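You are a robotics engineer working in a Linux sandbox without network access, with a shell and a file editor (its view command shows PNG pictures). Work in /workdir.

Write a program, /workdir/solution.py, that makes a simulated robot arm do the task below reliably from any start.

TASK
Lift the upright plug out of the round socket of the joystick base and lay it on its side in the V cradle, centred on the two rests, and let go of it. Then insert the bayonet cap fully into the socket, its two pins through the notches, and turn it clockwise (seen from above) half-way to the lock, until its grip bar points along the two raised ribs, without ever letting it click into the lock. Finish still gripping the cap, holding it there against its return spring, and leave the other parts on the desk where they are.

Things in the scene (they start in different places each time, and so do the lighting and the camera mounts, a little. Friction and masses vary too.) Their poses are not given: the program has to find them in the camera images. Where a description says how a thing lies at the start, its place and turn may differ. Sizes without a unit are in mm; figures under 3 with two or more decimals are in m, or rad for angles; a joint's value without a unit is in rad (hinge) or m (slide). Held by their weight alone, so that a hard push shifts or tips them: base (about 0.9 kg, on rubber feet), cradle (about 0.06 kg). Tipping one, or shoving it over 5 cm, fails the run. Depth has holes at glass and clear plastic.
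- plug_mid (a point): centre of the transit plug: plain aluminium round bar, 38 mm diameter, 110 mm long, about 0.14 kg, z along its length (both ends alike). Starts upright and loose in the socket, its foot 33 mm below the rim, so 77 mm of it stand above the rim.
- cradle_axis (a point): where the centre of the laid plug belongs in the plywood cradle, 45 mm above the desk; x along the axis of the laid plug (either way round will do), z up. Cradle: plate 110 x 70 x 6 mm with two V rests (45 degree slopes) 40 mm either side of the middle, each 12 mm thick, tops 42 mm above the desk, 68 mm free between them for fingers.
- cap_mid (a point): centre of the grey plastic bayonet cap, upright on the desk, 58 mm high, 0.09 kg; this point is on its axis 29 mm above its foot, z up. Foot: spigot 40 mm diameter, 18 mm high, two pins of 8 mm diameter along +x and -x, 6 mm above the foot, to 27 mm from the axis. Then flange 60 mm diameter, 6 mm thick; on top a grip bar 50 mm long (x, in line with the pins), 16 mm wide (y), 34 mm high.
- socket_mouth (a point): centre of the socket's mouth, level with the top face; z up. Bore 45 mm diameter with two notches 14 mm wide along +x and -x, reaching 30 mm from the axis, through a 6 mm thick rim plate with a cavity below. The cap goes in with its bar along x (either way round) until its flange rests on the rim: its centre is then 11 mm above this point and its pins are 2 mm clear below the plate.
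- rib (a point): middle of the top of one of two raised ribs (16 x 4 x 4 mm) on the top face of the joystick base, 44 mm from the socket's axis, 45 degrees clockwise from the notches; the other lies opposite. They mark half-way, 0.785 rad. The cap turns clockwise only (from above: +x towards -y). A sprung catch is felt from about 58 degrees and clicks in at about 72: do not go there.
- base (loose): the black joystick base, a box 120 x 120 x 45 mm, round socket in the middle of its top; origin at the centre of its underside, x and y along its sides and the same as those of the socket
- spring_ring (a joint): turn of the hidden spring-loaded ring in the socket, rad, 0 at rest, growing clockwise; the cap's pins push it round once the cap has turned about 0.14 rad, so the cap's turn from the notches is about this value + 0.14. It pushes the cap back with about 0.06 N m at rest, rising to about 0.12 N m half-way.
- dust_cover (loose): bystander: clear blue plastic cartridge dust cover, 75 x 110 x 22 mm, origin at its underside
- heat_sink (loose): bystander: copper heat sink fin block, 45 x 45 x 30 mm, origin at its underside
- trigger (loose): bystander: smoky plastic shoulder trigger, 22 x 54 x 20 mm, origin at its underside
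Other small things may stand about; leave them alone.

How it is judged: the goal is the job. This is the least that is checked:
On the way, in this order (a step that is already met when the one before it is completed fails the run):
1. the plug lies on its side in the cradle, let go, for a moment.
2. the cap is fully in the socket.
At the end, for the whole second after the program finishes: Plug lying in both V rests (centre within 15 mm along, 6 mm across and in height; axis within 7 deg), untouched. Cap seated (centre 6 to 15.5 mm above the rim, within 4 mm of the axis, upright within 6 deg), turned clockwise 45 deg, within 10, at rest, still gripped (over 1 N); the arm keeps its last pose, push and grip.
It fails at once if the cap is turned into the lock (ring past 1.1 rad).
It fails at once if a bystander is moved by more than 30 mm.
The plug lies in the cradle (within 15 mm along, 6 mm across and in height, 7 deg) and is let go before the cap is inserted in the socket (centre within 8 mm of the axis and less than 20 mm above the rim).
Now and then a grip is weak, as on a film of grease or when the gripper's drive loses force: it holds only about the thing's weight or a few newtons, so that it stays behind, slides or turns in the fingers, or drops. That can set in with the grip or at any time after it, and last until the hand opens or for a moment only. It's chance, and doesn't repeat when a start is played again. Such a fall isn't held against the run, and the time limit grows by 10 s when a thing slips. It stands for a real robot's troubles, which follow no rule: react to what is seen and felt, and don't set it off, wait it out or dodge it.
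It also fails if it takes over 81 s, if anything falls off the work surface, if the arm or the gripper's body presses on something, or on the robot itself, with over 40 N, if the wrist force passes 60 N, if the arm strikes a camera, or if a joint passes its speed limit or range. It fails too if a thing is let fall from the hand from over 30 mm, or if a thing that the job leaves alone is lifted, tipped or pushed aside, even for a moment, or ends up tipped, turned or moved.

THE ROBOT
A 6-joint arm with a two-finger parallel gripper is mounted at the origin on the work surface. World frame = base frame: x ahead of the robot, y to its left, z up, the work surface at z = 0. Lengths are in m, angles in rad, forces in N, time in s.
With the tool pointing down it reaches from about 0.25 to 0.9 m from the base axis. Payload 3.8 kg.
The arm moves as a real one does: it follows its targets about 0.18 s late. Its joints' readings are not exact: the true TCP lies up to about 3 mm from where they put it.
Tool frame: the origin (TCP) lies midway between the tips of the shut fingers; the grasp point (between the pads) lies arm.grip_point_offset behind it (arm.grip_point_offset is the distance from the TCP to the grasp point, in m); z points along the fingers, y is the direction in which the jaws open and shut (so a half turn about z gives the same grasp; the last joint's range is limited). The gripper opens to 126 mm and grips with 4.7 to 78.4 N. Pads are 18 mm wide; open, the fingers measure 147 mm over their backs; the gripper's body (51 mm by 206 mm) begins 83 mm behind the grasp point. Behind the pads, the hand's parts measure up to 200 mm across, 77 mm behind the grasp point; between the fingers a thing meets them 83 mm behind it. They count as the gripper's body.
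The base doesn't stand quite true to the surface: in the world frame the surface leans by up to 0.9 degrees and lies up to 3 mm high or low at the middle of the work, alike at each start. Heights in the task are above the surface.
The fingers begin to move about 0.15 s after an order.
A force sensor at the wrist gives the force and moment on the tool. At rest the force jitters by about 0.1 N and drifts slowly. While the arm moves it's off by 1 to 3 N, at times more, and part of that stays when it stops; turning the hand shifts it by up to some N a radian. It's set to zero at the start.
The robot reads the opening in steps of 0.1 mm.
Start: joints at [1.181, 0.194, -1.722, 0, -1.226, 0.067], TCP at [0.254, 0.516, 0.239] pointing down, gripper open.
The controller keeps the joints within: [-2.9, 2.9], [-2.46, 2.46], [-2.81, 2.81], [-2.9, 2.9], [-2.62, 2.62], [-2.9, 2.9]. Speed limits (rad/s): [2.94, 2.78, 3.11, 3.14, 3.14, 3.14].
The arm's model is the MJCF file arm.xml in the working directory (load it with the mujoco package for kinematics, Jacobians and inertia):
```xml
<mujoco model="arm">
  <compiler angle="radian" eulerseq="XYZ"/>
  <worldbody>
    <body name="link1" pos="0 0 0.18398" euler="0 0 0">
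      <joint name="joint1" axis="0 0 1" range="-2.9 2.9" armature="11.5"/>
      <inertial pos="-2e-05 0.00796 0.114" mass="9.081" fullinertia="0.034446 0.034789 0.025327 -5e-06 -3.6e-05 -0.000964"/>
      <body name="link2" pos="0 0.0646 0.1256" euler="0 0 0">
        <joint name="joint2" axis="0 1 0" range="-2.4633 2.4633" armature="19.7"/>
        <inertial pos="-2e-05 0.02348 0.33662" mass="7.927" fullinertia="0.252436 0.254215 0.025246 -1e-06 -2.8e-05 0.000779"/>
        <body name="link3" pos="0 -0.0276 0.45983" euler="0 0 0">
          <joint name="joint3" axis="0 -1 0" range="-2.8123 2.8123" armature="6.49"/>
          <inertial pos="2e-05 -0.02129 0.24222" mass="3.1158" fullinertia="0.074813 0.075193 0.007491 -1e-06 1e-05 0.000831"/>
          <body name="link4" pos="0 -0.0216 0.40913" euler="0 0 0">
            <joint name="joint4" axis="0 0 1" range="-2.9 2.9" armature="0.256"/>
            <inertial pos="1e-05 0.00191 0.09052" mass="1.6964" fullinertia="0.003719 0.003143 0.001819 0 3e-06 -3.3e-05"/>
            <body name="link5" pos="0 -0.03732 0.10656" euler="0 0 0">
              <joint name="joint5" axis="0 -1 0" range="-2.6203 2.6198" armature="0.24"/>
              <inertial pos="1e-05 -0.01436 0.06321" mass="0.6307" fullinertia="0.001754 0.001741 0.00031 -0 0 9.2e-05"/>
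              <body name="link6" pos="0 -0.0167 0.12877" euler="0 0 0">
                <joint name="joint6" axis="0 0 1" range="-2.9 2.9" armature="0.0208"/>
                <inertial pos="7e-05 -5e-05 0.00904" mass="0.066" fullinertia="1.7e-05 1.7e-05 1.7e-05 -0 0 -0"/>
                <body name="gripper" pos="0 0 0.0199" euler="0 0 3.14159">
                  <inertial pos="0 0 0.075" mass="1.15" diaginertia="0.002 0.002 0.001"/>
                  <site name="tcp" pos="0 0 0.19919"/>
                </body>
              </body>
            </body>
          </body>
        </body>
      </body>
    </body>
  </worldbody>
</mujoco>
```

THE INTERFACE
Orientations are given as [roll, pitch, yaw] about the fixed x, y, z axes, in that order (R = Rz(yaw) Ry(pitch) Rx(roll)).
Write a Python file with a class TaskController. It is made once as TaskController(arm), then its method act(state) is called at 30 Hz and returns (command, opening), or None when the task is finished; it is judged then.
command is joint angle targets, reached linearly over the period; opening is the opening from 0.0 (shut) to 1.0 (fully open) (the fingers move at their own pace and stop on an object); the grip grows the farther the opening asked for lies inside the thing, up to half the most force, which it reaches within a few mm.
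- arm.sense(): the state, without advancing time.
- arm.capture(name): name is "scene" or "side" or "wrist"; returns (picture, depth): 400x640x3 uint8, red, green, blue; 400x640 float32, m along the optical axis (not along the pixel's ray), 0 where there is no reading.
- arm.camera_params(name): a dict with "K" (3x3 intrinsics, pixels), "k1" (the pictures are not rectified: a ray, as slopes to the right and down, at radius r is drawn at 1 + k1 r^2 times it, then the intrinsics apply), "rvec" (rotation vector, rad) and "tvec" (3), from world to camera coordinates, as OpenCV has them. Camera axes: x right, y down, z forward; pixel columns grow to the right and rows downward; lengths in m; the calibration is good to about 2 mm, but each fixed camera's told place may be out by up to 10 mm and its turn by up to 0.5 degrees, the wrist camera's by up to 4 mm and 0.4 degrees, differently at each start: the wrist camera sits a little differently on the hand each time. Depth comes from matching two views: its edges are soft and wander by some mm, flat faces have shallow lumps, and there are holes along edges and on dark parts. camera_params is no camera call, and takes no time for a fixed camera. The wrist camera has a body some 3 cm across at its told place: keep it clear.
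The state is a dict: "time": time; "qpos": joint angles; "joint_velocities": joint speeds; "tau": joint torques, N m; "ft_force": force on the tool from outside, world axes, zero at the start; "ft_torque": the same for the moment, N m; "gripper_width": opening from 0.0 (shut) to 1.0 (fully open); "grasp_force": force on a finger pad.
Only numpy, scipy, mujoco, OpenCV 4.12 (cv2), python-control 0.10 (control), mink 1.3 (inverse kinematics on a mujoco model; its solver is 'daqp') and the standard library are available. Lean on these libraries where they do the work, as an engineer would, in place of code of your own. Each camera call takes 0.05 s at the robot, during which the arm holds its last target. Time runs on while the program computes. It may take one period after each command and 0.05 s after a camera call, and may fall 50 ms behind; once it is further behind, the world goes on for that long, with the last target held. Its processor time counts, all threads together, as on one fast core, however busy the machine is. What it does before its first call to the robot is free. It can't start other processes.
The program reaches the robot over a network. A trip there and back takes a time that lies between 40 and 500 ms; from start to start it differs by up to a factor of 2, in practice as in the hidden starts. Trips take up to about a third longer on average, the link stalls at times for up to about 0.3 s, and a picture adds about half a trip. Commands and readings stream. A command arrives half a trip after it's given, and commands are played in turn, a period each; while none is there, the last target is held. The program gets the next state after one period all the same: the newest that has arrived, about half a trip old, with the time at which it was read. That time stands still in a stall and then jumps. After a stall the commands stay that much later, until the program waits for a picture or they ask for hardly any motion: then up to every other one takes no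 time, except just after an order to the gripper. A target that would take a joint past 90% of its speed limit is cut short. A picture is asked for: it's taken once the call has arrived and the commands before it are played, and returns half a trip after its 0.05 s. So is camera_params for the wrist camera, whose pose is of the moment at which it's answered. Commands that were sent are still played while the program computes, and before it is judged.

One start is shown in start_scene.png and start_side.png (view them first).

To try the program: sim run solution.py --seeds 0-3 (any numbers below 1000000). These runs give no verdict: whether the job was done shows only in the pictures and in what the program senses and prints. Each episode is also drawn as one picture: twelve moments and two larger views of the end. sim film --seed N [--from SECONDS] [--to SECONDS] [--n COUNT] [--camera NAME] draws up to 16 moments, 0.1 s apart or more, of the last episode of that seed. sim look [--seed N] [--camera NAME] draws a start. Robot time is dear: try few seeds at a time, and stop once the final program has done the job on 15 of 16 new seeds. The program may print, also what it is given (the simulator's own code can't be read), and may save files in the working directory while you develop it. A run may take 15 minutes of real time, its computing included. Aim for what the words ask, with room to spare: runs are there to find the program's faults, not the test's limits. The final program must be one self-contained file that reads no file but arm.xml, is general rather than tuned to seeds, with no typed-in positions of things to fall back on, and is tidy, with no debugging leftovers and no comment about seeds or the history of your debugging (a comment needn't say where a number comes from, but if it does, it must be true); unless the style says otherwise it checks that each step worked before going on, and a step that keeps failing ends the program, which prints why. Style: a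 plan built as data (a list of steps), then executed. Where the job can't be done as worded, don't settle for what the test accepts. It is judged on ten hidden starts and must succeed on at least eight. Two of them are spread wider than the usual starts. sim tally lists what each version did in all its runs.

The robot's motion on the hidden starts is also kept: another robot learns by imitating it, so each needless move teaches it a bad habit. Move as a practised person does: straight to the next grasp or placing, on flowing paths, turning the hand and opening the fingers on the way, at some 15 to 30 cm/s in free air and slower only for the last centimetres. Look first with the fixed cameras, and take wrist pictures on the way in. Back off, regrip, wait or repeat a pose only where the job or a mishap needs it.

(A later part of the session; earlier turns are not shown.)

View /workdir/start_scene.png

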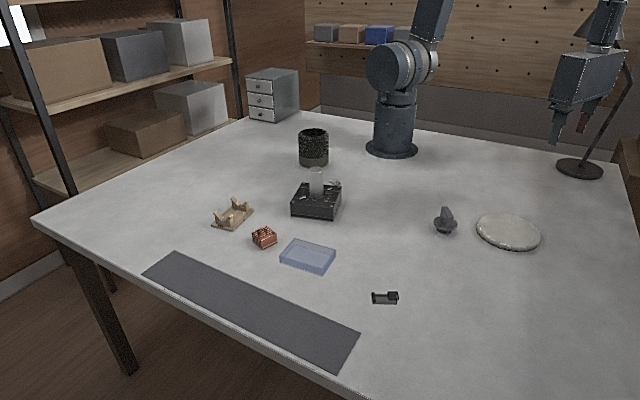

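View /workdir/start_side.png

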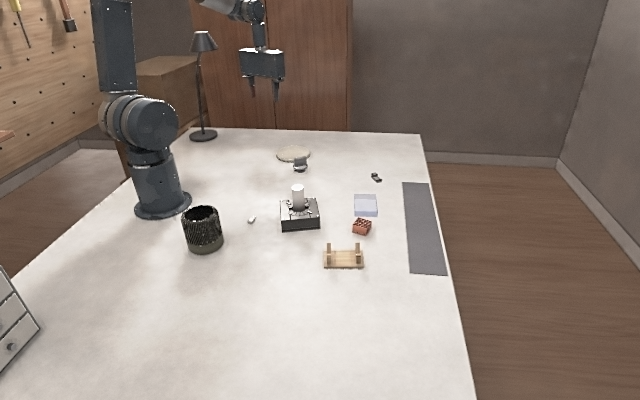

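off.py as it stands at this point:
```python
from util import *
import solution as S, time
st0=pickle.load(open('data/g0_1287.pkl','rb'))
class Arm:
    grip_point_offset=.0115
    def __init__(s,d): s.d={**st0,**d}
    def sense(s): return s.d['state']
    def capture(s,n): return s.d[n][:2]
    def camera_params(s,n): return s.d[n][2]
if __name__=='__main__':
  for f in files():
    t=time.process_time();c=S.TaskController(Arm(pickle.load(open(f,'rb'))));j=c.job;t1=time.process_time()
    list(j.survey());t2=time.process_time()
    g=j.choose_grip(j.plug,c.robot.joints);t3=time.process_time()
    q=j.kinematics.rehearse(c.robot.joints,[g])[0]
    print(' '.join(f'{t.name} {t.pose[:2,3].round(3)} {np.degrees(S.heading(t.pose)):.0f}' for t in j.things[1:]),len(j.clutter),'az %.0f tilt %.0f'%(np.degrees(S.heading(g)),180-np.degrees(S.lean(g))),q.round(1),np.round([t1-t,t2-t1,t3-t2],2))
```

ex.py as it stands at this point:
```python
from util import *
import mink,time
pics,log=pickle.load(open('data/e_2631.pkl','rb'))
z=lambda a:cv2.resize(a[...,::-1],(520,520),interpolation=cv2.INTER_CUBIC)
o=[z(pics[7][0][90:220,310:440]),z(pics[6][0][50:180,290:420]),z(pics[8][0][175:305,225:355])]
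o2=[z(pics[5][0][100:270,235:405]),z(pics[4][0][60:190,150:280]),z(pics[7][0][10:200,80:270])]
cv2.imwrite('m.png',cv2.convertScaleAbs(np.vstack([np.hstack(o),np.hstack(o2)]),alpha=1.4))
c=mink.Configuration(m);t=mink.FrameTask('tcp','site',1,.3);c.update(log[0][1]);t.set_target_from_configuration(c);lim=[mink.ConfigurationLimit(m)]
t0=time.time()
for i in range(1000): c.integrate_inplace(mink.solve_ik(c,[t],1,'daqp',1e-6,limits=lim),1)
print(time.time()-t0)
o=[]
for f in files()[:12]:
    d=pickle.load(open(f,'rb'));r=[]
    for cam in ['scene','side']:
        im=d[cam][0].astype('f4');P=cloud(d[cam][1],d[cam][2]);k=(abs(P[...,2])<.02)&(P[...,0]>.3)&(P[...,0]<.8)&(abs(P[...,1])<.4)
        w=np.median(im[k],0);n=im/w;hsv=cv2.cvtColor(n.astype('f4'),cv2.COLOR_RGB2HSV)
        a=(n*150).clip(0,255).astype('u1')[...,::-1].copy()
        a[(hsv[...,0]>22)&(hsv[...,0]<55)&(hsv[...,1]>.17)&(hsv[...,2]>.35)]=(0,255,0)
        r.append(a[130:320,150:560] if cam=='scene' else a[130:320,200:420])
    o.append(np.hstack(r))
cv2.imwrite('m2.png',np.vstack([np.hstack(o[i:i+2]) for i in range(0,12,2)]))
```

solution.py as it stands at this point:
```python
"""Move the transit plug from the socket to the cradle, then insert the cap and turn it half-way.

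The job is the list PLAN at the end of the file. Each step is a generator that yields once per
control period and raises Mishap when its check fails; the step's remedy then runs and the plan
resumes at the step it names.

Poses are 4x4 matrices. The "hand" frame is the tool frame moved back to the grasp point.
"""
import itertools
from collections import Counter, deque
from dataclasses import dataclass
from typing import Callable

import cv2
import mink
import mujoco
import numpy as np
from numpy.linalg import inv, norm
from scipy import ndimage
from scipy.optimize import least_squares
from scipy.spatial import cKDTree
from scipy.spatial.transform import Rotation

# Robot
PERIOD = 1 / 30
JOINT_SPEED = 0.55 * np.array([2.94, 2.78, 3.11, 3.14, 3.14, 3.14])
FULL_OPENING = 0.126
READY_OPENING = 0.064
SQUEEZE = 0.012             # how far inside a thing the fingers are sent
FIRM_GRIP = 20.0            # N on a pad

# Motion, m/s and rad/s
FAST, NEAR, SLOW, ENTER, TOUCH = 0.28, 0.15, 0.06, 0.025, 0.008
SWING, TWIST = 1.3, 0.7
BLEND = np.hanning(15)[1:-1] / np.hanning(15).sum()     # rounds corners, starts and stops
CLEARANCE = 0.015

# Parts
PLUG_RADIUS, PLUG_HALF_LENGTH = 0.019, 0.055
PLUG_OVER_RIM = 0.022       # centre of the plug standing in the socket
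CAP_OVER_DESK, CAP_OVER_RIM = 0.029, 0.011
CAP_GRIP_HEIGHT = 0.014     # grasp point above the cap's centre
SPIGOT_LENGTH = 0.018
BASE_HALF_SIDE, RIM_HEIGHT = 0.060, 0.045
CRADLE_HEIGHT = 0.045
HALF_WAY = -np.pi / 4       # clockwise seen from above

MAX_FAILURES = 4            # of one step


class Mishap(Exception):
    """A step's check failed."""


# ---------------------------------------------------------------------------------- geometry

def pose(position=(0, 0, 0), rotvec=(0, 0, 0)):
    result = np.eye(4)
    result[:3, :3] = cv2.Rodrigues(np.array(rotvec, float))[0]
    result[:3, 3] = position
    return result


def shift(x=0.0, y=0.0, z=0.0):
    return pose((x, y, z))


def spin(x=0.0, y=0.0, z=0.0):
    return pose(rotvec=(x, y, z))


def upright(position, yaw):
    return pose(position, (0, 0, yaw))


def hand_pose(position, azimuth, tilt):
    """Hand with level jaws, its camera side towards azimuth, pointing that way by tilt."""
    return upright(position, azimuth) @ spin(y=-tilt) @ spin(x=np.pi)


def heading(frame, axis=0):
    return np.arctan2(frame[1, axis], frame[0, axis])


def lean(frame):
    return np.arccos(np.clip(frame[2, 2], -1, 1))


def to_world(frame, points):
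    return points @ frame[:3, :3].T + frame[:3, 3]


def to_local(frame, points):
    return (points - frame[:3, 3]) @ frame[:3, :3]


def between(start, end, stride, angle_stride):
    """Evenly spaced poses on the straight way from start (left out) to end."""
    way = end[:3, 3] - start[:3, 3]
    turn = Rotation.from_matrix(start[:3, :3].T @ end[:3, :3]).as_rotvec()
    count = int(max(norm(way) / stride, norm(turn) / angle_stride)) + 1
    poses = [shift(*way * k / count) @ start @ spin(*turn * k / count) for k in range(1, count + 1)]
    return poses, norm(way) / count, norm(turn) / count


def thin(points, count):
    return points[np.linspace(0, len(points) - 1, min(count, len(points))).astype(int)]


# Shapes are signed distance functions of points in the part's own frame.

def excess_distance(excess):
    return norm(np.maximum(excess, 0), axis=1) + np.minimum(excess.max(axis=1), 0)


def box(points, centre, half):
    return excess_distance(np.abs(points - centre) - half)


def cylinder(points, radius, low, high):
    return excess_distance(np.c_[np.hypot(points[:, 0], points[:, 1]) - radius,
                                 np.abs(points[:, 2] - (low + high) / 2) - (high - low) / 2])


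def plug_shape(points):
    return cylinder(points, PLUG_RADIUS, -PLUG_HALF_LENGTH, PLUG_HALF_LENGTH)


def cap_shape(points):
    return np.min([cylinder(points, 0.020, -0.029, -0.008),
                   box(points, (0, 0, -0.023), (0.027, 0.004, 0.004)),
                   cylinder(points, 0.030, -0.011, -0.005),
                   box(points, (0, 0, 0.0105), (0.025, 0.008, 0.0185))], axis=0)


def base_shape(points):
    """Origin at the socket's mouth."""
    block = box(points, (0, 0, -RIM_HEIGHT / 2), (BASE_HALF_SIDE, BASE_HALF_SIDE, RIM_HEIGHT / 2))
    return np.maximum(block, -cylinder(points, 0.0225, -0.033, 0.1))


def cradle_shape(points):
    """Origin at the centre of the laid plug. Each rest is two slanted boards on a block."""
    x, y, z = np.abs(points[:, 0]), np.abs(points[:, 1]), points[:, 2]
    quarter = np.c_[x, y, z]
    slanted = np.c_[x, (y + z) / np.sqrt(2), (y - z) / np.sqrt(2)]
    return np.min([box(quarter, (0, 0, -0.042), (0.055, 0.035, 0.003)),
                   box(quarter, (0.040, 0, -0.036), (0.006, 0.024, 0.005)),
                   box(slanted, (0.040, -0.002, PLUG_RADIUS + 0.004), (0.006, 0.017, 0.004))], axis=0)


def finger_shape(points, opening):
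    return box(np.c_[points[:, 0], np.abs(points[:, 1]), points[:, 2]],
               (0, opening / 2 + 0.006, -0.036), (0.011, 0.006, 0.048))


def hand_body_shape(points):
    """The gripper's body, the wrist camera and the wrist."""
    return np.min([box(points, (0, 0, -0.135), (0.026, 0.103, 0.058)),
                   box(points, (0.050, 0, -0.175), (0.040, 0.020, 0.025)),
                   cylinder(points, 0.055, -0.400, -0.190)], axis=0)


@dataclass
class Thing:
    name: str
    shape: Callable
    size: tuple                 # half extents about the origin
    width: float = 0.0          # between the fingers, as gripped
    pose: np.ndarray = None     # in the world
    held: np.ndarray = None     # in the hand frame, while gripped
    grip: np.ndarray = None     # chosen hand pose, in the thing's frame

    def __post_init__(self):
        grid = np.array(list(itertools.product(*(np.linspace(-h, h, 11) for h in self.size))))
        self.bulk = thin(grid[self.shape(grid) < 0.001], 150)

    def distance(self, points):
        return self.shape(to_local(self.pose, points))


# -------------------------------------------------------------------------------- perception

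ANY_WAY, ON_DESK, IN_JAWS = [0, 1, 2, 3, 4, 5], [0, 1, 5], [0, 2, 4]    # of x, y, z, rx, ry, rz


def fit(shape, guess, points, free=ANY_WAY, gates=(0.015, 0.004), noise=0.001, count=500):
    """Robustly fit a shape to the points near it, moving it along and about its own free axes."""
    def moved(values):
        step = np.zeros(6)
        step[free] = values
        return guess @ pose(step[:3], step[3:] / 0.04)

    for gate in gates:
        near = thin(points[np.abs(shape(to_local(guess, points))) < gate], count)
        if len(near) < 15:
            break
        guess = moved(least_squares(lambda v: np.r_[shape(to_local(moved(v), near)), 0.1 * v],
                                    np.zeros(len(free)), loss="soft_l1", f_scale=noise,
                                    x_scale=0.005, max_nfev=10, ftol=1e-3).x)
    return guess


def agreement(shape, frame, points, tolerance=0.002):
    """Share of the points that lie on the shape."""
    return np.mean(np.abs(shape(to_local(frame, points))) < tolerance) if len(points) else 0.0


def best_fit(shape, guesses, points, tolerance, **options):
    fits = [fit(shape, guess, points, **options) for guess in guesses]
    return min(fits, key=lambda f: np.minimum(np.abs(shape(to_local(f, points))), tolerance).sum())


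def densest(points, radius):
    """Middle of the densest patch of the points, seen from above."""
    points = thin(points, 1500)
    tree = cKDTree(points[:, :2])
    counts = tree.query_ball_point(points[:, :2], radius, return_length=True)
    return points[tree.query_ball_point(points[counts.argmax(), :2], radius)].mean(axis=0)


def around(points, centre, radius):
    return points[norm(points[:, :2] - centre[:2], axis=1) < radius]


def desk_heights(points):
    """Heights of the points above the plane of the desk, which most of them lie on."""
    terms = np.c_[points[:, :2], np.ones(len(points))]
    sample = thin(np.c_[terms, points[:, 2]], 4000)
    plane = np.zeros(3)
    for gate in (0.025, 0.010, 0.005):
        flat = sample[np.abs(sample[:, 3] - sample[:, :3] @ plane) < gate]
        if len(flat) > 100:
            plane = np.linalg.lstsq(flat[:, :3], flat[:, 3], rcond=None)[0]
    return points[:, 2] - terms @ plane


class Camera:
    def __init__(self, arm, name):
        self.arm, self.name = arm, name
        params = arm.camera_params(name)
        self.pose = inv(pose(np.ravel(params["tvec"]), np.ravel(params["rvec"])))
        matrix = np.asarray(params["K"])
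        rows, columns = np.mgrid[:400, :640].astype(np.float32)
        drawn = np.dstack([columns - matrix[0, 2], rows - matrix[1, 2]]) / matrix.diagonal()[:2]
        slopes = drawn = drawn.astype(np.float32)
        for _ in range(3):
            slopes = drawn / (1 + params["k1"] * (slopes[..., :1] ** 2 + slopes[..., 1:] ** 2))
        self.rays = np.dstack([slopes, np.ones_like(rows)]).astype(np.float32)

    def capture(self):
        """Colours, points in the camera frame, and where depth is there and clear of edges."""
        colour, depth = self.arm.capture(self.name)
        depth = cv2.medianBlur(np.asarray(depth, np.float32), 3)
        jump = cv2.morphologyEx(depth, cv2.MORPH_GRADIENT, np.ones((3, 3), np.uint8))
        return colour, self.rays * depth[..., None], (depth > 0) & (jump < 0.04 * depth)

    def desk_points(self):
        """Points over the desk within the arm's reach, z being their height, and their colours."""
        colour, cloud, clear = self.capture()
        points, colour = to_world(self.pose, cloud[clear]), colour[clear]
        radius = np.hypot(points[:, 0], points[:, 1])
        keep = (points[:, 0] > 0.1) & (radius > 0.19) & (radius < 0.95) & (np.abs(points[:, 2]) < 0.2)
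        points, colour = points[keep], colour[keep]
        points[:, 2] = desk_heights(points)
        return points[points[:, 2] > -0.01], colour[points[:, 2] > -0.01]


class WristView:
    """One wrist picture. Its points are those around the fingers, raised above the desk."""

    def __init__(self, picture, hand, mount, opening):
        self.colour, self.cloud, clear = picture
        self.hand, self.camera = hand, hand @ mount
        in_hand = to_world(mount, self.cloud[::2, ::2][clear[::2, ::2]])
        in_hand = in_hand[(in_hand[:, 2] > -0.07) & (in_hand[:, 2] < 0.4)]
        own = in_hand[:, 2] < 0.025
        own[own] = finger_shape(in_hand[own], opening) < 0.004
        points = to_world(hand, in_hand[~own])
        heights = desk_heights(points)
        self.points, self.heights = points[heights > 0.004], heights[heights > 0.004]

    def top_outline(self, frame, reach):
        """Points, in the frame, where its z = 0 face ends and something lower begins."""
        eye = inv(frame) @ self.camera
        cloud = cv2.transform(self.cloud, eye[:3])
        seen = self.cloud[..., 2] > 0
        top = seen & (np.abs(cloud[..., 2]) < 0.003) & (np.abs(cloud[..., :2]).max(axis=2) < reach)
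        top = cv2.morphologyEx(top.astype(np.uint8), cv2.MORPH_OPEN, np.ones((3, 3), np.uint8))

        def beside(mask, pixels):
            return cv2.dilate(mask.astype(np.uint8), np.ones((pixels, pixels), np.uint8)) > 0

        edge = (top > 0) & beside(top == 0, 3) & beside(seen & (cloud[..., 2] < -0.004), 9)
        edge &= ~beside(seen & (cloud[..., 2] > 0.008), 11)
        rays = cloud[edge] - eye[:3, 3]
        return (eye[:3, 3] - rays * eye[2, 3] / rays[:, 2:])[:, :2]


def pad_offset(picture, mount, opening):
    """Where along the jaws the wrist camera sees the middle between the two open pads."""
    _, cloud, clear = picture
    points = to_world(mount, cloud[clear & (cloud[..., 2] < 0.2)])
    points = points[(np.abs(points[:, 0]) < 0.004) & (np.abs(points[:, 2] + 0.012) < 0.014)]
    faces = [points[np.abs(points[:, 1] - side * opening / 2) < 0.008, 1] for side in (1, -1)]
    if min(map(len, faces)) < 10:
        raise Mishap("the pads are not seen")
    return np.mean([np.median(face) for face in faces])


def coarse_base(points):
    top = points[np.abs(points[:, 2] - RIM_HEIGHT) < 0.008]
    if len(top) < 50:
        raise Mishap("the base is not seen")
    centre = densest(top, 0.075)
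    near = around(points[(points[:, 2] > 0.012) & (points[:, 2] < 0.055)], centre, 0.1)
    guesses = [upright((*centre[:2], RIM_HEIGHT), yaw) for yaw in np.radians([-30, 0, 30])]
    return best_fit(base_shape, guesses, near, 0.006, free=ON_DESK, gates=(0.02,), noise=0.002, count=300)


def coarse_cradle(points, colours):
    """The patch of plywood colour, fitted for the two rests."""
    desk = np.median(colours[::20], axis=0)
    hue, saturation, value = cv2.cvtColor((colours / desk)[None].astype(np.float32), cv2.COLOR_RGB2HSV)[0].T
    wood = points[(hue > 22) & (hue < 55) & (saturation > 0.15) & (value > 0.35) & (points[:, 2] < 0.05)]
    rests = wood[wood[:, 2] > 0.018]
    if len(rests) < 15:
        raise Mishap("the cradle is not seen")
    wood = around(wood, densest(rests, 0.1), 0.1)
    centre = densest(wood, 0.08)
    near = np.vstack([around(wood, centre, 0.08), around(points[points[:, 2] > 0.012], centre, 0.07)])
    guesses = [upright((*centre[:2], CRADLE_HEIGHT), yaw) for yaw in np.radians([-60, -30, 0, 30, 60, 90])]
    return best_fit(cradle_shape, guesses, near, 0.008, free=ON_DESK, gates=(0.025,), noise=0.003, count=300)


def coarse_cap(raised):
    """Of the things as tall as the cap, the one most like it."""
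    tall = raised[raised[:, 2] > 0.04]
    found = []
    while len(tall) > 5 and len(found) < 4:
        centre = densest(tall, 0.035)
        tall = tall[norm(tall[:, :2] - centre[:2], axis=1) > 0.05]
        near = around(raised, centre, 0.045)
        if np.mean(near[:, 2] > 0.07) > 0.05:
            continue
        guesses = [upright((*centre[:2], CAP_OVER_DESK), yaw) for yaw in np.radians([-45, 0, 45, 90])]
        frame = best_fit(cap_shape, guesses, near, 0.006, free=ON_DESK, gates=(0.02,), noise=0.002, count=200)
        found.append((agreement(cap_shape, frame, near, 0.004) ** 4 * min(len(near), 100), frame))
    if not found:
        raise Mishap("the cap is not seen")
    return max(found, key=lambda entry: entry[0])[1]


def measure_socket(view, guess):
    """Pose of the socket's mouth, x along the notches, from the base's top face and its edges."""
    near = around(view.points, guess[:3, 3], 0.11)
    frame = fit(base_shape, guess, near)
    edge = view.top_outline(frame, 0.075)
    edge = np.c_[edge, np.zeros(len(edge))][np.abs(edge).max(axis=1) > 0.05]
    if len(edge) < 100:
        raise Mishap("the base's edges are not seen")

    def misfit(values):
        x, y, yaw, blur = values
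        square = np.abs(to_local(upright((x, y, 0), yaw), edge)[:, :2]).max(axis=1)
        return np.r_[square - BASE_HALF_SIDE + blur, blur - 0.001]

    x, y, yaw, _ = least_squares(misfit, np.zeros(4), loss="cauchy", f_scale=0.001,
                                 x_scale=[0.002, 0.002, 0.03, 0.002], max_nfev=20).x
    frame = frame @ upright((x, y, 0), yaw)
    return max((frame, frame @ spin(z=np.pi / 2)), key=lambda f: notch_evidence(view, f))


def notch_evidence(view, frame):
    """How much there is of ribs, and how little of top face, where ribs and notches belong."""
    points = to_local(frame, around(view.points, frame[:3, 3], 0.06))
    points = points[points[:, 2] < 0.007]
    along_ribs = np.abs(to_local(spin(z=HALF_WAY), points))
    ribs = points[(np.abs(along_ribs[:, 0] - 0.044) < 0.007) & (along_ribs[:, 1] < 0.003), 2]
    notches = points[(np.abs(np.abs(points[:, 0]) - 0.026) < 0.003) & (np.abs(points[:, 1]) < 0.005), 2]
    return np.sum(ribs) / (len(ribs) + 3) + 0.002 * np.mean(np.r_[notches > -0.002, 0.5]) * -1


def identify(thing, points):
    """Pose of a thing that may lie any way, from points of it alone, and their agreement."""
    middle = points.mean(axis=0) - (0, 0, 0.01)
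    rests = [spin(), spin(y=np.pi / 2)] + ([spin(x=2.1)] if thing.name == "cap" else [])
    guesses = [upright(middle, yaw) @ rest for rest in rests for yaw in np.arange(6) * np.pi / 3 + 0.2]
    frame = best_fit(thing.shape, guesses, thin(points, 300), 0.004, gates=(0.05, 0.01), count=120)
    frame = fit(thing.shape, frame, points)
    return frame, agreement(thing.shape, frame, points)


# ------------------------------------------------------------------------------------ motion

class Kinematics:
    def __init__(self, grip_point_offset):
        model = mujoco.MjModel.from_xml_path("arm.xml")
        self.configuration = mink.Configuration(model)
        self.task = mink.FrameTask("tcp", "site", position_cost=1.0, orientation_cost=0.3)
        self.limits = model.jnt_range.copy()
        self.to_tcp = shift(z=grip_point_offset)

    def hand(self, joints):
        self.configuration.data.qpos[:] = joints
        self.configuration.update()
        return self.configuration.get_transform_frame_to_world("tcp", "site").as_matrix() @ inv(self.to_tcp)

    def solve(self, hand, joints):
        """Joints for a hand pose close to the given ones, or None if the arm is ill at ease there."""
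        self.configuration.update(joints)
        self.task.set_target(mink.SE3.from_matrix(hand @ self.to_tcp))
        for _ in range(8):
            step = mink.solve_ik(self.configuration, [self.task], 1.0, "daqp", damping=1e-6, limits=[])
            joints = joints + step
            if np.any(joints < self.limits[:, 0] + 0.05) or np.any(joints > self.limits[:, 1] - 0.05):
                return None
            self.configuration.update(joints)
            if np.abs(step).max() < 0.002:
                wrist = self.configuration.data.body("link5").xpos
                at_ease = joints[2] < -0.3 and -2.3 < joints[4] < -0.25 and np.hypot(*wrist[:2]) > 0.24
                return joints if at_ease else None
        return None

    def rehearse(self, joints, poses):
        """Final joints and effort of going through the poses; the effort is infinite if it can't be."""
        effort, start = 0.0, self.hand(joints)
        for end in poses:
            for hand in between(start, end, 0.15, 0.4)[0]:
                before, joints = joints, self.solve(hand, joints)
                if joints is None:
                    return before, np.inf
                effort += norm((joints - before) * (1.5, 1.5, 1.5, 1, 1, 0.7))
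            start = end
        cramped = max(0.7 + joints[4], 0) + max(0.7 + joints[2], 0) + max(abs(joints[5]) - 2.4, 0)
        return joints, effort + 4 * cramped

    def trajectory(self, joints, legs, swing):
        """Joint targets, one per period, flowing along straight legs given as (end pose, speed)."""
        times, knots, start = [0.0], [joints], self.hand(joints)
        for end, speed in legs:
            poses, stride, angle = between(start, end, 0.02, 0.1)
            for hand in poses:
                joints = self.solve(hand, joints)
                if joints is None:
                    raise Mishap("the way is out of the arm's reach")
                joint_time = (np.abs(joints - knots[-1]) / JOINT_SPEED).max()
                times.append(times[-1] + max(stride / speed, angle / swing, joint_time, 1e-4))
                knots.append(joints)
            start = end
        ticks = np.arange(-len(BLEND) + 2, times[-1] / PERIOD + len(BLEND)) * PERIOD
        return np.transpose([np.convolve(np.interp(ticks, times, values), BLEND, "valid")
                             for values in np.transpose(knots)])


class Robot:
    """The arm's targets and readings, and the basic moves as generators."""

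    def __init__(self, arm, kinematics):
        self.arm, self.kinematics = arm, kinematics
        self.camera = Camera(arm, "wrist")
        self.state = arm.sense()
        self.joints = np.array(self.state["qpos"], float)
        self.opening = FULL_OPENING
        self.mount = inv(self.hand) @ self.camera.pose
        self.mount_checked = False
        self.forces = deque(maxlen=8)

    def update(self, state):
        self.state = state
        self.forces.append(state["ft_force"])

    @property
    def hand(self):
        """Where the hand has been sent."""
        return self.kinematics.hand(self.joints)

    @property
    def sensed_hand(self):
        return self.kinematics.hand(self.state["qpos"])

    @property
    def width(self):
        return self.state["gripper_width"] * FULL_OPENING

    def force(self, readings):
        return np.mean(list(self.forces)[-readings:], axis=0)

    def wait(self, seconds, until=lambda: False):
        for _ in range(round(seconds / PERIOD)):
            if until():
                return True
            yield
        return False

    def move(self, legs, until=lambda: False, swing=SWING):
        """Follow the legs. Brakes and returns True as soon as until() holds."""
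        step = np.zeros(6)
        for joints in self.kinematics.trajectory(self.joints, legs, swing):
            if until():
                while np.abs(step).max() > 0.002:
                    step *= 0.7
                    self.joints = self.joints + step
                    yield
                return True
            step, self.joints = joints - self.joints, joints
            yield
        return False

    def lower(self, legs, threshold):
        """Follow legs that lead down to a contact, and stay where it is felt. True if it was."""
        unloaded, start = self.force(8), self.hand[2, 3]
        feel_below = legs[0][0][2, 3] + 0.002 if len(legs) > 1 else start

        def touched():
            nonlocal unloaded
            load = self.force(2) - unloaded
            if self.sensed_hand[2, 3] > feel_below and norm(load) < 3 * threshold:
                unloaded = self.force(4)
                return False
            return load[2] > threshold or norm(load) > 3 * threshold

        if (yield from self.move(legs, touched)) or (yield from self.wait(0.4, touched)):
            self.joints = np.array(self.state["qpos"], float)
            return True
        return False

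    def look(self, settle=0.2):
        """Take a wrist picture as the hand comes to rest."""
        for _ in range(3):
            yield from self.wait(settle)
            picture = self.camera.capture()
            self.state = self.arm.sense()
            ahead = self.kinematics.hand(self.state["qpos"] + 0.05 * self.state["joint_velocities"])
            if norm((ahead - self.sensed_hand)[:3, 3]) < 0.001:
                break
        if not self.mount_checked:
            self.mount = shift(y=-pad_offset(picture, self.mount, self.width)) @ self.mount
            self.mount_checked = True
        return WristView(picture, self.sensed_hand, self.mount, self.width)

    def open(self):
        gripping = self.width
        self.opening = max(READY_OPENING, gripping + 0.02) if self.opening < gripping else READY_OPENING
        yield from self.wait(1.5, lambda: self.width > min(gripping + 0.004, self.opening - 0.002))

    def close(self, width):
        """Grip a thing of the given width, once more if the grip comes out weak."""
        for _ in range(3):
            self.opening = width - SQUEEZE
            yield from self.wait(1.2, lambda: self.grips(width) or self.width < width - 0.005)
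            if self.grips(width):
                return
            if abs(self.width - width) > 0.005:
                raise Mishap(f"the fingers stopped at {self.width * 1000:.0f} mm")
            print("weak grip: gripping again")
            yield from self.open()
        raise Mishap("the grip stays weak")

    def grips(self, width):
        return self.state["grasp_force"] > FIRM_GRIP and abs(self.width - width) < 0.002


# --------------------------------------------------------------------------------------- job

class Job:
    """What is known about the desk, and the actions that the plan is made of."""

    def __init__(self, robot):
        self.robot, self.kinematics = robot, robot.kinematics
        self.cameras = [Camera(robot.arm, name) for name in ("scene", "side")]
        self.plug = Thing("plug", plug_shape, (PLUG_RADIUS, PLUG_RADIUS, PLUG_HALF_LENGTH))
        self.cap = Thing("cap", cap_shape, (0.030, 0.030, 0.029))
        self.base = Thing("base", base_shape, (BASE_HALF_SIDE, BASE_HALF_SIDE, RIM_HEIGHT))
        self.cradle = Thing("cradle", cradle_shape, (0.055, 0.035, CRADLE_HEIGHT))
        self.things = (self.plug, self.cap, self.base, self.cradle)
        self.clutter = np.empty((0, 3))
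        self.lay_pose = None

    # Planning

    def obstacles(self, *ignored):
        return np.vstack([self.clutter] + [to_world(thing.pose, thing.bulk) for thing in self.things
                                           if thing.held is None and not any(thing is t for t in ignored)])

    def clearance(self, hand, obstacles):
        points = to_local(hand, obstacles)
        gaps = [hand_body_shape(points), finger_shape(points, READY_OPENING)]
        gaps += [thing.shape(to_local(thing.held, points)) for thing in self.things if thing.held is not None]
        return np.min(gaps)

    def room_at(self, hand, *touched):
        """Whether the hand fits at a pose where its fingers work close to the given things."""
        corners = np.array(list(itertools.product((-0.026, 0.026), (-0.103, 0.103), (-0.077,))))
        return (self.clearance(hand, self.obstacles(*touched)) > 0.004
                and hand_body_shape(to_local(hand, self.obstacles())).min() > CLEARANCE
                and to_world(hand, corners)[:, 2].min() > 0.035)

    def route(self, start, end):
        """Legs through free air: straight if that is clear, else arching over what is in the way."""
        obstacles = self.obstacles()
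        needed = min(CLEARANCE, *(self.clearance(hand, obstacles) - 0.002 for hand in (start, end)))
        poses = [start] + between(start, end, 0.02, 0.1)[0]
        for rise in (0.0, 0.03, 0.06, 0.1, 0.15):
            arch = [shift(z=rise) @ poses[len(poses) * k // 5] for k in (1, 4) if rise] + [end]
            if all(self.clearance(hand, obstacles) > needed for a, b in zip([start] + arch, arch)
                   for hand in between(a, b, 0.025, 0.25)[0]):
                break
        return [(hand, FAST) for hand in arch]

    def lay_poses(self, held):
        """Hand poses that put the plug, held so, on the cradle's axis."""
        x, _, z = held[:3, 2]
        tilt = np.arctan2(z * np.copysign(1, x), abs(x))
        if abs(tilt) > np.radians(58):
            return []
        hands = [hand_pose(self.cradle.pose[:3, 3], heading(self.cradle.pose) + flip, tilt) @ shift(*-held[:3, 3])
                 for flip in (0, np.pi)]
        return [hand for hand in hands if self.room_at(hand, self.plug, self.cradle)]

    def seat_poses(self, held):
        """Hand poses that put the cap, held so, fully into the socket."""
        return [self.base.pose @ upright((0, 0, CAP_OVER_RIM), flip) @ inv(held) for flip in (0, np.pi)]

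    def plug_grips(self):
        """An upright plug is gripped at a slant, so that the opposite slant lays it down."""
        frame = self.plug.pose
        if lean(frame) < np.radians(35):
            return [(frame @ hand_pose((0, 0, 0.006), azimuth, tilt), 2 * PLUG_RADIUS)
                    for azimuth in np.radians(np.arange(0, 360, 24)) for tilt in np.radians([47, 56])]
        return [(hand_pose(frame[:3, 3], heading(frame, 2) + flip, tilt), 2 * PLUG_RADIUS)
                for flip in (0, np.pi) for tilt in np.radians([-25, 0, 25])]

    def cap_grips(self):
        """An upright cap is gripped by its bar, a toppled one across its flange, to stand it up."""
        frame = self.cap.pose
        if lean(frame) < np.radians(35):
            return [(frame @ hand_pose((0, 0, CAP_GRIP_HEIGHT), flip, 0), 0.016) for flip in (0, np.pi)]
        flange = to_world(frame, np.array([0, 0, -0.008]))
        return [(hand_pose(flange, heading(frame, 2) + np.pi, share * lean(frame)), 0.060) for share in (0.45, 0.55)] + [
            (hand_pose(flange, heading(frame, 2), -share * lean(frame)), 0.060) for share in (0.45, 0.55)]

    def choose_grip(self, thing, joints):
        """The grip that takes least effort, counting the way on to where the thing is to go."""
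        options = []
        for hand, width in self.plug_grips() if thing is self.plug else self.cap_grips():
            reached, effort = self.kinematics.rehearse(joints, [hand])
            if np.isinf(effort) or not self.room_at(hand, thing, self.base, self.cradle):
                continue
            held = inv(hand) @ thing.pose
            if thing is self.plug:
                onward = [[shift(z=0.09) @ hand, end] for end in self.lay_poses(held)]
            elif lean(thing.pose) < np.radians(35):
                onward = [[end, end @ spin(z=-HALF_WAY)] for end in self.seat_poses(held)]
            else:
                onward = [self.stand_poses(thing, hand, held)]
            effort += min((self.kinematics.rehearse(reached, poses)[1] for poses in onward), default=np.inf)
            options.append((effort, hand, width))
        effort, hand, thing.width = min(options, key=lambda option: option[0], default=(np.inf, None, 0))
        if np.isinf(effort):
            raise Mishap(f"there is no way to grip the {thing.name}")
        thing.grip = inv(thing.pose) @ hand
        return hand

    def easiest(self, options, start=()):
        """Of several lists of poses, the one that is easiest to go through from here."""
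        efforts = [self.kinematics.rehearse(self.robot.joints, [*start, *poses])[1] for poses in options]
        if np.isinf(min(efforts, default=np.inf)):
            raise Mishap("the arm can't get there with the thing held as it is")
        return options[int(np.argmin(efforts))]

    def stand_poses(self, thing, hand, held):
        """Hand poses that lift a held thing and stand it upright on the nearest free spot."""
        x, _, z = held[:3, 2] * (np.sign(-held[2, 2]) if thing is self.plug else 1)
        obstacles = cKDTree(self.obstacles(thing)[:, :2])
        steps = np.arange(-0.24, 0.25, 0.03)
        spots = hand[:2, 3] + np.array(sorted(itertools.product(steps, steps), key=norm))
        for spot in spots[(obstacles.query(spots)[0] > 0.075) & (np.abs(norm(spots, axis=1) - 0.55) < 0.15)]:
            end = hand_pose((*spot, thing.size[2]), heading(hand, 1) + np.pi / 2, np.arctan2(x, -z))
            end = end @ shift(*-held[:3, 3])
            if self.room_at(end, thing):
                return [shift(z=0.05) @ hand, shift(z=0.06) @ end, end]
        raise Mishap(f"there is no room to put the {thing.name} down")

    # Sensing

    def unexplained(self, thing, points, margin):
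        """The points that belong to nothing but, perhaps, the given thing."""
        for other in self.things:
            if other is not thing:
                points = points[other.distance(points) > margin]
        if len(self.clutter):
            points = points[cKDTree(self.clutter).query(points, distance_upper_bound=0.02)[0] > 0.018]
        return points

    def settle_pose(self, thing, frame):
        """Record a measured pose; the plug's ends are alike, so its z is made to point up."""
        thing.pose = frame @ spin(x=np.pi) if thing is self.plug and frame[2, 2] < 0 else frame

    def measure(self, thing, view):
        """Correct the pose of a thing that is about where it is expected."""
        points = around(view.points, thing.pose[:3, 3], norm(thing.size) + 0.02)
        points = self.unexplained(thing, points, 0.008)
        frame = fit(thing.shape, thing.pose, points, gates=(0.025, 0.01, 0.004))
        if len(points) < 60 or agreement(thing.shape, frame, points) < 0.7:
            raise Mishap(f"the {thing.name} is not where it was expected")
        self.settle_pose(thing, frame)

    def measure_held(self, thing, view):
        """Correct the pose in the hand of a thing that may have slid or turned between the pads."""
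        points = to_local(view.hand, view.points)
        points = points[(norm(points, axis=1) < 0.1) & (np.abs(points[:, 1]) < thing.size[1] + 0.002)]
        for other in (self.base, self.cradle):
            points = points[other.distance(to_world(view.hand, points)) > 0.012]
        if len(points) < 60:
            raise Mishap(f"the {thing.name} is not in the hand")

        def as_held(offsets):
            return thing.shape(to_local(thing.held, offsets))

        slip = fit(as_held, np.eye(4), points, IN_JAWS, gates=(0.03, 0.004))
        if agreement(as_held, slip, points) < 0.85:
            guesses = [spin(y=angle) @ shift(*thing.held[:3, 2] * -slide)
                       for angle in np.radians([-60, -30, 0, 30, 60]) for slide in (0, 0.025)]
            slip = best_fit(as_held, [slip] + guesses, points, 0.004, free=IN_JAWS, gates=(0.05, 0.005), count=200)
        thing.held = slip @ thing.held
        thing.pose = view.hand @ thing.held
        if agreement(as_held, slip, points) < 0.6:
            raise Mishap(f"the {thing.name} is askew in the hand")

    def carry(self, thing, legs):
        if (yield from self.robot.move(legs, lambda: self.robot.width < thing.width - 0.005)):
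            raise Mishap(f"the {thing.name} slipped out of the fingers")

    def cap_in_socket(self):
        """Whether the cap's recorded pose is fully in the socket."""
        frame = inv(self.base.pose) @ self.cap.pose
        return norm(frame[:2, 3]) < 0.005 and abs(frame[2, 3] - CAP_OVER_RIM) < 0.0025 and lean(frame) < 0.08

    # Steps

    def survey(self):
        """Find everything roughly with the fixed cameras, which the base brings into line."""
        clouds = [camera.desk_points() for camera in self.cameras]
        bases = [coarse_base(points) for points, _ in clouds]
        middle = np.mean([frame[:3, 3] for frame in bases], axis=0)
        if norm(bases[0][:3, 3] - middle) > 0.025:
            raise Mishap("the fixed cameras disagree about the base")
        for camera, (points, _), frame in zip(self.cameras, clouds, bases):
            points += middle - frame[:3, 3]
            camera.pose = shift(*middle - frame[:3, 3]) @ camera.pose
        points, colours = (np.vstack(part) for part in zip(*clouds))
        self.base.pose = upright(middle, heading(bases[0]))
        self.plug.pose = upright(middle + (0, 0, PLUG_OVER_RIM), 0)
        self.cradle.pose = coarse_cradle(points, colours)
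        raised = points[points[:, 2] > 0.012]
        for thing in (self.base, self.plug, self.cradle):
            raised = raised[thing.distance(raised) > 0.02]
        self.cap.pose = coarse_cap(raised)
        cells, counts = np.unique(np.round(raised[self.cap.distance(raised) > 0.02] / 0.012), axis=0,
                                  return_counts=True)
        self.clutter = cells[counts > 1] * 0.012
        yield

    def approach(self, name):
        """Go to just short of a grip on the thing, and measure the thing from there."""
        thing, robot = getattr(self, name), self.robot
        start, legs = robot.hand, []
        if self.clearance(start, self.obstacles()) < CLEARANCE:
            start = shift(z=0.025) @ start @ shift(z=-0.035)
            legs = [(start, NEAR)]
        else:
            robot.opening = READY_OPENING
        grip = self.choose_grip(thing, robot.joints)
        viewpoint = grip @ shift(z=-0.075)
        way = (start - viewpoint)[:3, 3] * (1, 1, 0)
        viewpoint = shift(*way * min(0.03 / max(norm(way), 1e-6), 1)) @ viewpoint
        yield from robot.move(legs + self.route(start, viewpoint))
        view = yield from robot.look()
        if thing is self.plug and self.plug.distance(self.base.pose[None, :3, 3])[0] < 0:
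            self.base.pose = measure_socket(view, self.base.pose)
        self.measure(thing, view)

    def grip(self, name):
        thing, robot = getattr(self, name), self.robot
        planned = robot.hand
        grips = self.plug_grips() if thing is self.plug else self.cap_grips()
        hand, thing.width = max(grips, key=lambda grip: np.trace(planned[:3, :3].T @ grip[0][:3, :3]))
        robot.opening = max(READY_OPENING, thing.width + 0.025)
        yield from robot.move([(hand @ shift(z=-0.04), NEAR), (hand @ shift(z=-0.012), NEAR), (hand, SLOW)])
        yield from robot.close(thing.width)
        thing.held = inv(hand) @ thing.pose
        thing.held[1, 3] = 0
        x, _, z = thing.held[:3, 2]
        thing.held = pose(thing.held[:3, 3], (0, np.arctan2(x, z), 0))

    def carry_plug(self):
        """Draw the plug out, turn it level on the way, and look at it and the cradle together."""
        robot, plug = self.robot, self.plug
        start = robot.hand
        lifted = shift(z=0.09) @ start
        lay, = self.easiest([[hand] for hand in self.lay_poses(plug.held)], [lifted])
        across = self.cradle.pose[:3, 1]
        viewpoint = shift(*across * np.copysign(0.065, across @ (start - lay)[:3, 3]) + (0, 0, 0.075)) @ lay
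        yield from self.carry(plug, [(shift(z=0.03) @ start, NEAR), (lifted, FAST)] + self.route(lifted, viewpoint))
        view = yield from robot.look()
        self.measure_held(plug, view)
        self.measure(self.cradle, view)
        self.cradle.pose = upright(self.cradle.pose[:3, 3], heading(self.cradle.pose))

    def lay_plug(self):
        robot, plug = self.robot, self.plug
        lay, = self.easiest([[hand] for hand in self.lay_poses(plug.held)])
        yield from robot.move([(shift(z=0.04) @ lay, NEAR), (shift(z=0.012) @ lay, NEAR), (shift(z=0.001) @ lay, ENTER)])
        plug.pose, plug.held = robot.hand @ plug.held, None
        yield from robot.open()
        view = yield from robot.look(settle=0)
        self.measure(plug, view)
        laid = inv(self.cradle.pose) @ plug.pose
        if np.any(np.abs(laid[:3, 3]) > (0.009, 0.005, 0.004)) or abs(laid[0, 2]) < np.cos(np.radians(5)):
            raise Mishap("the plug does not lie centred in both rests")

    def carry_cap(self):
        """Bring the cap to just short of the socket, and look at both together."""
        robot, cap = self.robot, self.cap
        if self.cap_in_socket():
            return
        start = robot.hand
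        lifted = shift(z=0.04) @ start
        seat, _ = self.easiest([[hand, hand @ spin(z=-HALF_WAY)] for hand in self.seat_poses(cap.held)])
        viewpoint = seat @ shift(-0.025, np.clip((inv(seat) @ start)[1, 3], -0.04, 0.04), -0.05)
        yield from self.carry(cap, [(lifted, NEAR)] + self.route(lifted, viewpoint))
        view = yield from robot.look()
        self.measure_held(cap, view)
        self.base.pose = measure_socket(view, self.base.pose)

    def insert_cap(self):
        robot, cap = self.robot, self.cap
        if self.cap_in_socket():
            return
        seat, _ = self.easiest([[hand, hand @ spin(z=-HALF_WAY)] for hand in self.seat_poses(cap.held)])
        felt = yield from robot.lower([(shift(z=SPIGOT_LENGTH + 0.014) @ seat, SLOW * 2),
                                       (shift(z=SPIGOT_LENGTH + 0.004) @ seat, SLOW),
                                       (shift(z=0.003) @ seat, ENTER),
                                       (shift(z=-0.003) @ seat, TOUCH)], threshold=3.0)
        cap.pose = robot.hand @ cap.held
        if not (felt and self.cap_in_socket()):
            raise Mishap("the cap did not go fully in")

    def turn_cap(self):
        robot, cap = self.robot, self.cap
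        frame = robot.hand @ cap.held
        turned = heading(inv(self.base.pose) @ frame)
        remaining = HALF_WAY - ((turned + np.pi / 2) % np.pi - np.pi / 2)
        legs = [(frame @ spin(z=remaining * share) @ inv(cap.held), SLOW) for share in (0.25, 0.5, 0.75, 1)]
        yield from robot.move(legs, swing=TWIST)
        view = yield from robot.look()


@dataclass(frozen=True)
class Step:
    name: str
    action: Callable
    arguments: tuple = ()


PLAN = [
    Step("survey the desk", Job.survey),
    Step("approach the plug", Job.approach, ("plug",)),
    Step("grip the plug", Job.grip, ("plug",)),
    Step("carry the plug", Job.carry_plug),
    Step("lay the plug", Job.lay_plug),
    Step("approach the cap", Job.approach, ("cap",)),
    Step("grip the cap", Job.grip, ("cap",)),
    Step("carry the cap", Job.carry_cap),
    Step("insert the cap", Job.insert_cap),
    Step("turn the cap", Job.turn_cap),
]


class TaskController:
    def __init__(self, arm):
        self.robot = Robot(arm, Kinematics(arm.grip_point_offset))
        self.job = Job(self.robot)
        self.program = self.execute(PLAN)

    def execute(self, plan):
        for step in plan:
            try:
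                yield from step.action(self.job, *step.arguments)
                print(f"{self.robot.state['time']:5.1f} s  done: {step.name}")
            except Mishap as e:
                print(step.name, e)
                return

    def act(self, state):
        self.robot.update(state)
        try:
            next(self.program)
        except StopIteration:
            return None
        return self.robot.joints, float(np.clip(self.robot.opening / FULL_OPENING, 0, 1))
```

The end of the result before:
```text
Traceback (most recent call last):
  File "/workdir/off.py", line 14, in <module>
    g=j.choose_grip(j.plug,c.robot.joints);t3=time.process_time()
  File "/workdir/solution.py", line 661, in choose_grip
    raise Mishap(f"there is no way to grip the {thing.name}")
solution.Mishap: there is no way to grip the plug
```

```bash
cd /workdir; wc -l solution.py; cat > ex.py <<'E'
from off import *
c=S.TaskController(Arm(pickle.load(open(files()[0],'rb'))));j=c.job
list(j.survey())
print([(t.pose[:3,3],S.heading(t.pose)) for t in j.things],len(j.clutter))
for h,w in j.plug_grips():
    q,e=j.kinematics.rehearse(c.robot.joints,[h]);held=S.inv(h)@j.plug.pose
    print(round(np.degrees(S.heading(h))),q.round(2),e,j.room_at(h,j.plug,j.base,j.cradle),[j.kinematics.rehearse(q,[l]) for l in j.lay_poses(held)])
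E
python ex.py
```

```text
902 solution.py
[(array([ 0.5343, -0.0685,  0.067 ]), np.float64(0.0)), (array([0.6155, 0.3307, 0.029 ]), np.float64(-0.5383556910022762)), (array([ 0.5343, -0.0685,  0.045 ]), np.float64(-0.35897647689387885)), (array([ 0.2531, -0.2149,  0.045 ]), np.float64(0.41751729440307794))] 451
0 [ 0.57 -0.26 -2.53 -0.41 -0.41  0.43] inf True []
0 [ 0.57 -0.3  -2.63 -0.68 -0.3   0.69] inf True []
24 [-0.53  0.23 -2.31  1.51 -0.64 -2.26] 4.843411019537104 True []
24 [-0.26 -0.05 -2.47  1.41 -0.52 -2.06] inf True []
48 [-0.58  0.37 -2.1   1.14 -0.92 -2.27] 4.295264999582612 True []
48 [-0.67  0.46 -2.1   1.27 -1.05 -2.46] 4.971410687880422 True []
72 [-0.55  0.52 -1.87  0.88 -1.18 -2.34] 4.194600617744389 True []
72 [-0.61  0.61 -1.84  0.97 -1.29 -2.45] 4.754509101069824 True []
96 [-0.47  0.66 -1.65  0.67 -1.41 -2.46] 4.3940122829377195 True []
96 [-0.51  0.75 -1.58  0.74 -1.53 -2.51] 4.918896937346901 True []
120 [-0.36  0.78 -1.45  0.48 -1.6  -2.62] 5.004790073715878 True []
120 [-0.39  0.88 -1.36  0.54 -1.74 -2.63] 5.3626565193016775 True []
144 [-0.1   0.55 -1.68  0.4  -1.48 -2.47] inf True []
144 [-0.14  0.63 -1.61  0.45 -1.59 -2.49] inf True []
168 [ 0.    0.62 -1.58  0.25 -1.59 -2.62] inf True []
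168 [-0.02  0.71 -1.5   0.29 -1.71 -2.62] inf True []
-168 [ 0.2   0.5  -1.68  0.22 -1.54 -2.43] inf True []
-168 [ 0.18  0.59 -1.61  0.25 -1.64 -2.43] inf True []
-144 [ 0.27  0.6  -1.6   0.03 -1.63 -2.69] inf True []
-144 [ 0.27  0.7  -1.51  0.04 -1.75 -2.67] inf True []
-120 [ 0.43  0.55 -1.64 -0.   -1.62 -2.53] inf True []
-120 [ 0.42  0.64 -1.56  0.   -1.74 -2.5 ] inf True []
-96 [ 0.34  0.58 -1.93 -0.79 -1.2   2.53] 3.421718276504655 True []
-96 [ 0.39  0.67 -1.9  -0.86 -1.31  2.62] 3.9231813745653437 True []
-72 [ 0.36  0.43 -2.2  -1.1  -0.96  2.5 ] 3.386354751620373 True []
-72 [ 0.42  0.52 -2.19 -1.21 -1.08  2.65] 4.189329265005529 True []
-48 [ 0.25  0.28 -2.44 -1.62 -0.71  2.55] 4.062937877593513 True []
-48 [ 0.53  0.15 -2.55 -1.53 -0.78  2.35] inf True []
-24 [ 0.3  -0.09 -2.64 -1.61 -0.33  1.88] inf True []
-24 [ 0.72 -0.21 -2.6  -1.01 -0.53  1.31] inf True []
```

```bash
cd /workdir; python - <<'E'
s=open('solution.py').read()
a=s.index('def coarse_cradle');b=s.index('def measure_socket')
s=s[:a]+'''def likeliest(name, shape, height, cues, points, radius):
    """Of the spots where the cues gather, the one where the points best fit the upright shape."""
    found = []
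    while len(cues) > 8 and len(found) < 3:
        centre = densest(around(cues, densest(cues, 1.6 * radius), 1.6 * radius), 1.6 * radius)
        cues = cues[norm(cues[:, :2] - centre[:2], axis=1) > radius]
        near = around(points, centre, radius)
        guesses = [upright((*centre[:2], height), yaw) for yaw in np.radians([-45, 0, 45, 90])]
        frame = best_fit(shape, guesses, near, 0.007, free=ON_DESK, gates=(0.03,), noise=0.003, count=250)
        found.append((agreement(shape, frame, near, 0.005) ** 4 * min(len(near), 150), frame))
    if not found:
        raise Mishap(f"the {name} is not seen")
    return max(found, key=lambda entry: entry[0])[1]


def like_plywood(colours, desk_colour):
    balanced = (colours / desk_colour)[None].astype(np.float32)
    hue, saturation, value = cv2.cvtColor(balanced, cv2.COLOR_RGB2HSV)[0].T
    return (hue > 22) & (hue < 55) & (saturation > 0.15) & (value > 0.35)


'''+s[b:]
a=s.index('        points, colours = (np.vstack');b=s.index('        cells, counts')
s=s[:a]+'''        self.base.pose = upright(middle, heading(bases[0]))
        self.plug.pose = upright(middle + (0, 0, PLUG_OVER_RIM), 0)
        points = np.vstack([points for points, _ in clouds])
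        wood = np.hstack([like_plywood(colours, np.median(colours[::20], axis=0)) for _, colours in clouds])
        keep = wood | (points[:, 2] > 0.012)
        points, wood = points[keep], wood[keep]
        rest = (self.base.distance(points) > 0.015) & (self.plug.distance(points) > 0.02)
        tall = cKDTree(points[rest & (points[:, 2] > 0.075), :2])
        low = rest & (tall.query(points[:, :2], distance_upper_bound=0.03)[0] > 0.02)
        self.cradle.pose = likeliest("cradle", cradle_shape, CRADLE_HEIGHT,
                                     points[low & wood & (points[:, 2] > 0.014)], points[low], 0.08)
        rest &= (self.cradle.distance(points) > 0.02) & (points[:, 2] > 0.012)
        self.cap.pose = likeliest("cap", cap_shape, CAP_OVER_DESK,
                                  points[low & rest & (points[:, 2] > 0.04)], points[low & rest], 0.045)
        raised = points[rest]
'''+s[b:]
s=s.replace("centre = densest(around(cues, densest(cues, 1.6 * radius), 1.6 * radius), 1.6 * radius)","centre = densest(cues, 1.3 * radius)")
open('solution.py','w').write(s)
E
OMP_NUM_THREADS=1 python off.py
```

```text
cap [0.615 0.331] -31 base [ 0.534 -0.068] -21 cradle [ 0.471 -0.244] 14 452 az -96 tilt 47 [ 0.3  0.6 -1.9 -0.8 -1.2  2.5] [0.03 0.14 0.1 ]
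cap [0.532 0.315] 31 base [0.553 0.144] 21 cradle [ 0.517 -0.248] 12 468 az 120 tilt 47 [-0.1  0.7 -1.5  0.7 -1.4 -2.4] [0.03 0.14 0.11]
cap [ 0.554 -0.223] 67 base [0.502 0.008] -18 cradle [0.45  0.309] -1 469 az -96 tilt 47 [ 0.5  0.6 -1.9 -0.7 -1.3  2.6] [0.03 0.14 0.1 ]
cap [0.516 0.288] -49 base [ 0.513 -0.072] 4 cradle [ 0.565 -0.296] -4 477 az -96 tilt 47 [ 0.3  0.5 -2.  -0.8 -1.2  2.6] [0.02 0.13 0.1 ]
cap [ 0.561 -0.306] 15 base [ 0.662 -0.001] -19 cradle [0.463 0.183] 20 494 az -96 tilt 47 [ 0.4  0.8 -1.5 -0.7 -1.3  2.4] [0.02 0.14 0.12]
cap [ 0.392 -0.187] 4 base [0.506 0.101] -8 cradle [0.361 0.273] 6 270 az -72 tilt 47 [ 0.7  0.5 -2.  -0.8 -1.1  2.5] [0.03 0.14 0.1 ]
cap [0.571 0.339] 46 base [0.539 0.104] -7 cradle [ 0.637 -0.287] -25 500 az 120 tilt 56 [-0.2  0.8 -1.5  0.7 -1.6 -2.5] [0.03 0.14 0.11]
cap [ 0.568 -0.232] -50 base [0.454 0.014] -13 cradle [0.608 0.168] 165 533 az -96 tilt 47 [ 0.5  0.5 -2.  -0.7 -1.3  2.6] [0.04 0.16 0.1 ]
cap [0.495 0.257] -45 base [0.495 0.098] 12 cradle [ 0.603 -0.343] -14 478 az 96 tilt 47 [-0.2  0.5 -1.9  0.8 -1.2 -2.4] [0.03 0.15 0.11]
cap [0.568 0.264] 66 base [ 0.447 -0.106] 13 cradle [ 0.373 -0.322] -4 225 az -96 tilt 47 [ 0.3  0.4 -2.2 -0.8 -1.1  2.6] [0.03 0.14 0.09]
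cap [0.512 0.266] -36 base [ 0.483 -0.104] -16 cradle [ 0.557 -0.244] 18 488 az -96 tilt 47 [ 0.3  0.5 -2.1 -0.8 -1.1  2.6] [0.03 0.13 0.1 ]
cap [0.567 0.297] 98 base [ 0.578 -0.074] -21 cradle [ 0.435 -0.257] -8 222 az -96 tilt 47 [ 0.3  0.6 -1.8 -0.8 -1.2  2.5] [0.03 0.14 0.11]
cap [0.372 0.283] -27 base [ 0.551 -0.068] -13 cradle [ 0.461 -0.331] -25 465 az 96 tilt 47 [-0.5  0.7 -1.6  0.7 -1.4 -2.4] [0.03 0.15 0.1 ]
cap [ 0.637 -0.216] 15 base [ 0.61  -0.008] -9 cradle [0.513 0.247] -14 463 az -96 tilt 47 [ 0.4  0.7 -1.7 -0.7 -1.3  2.5] [0.03 0.15 0.12]
```

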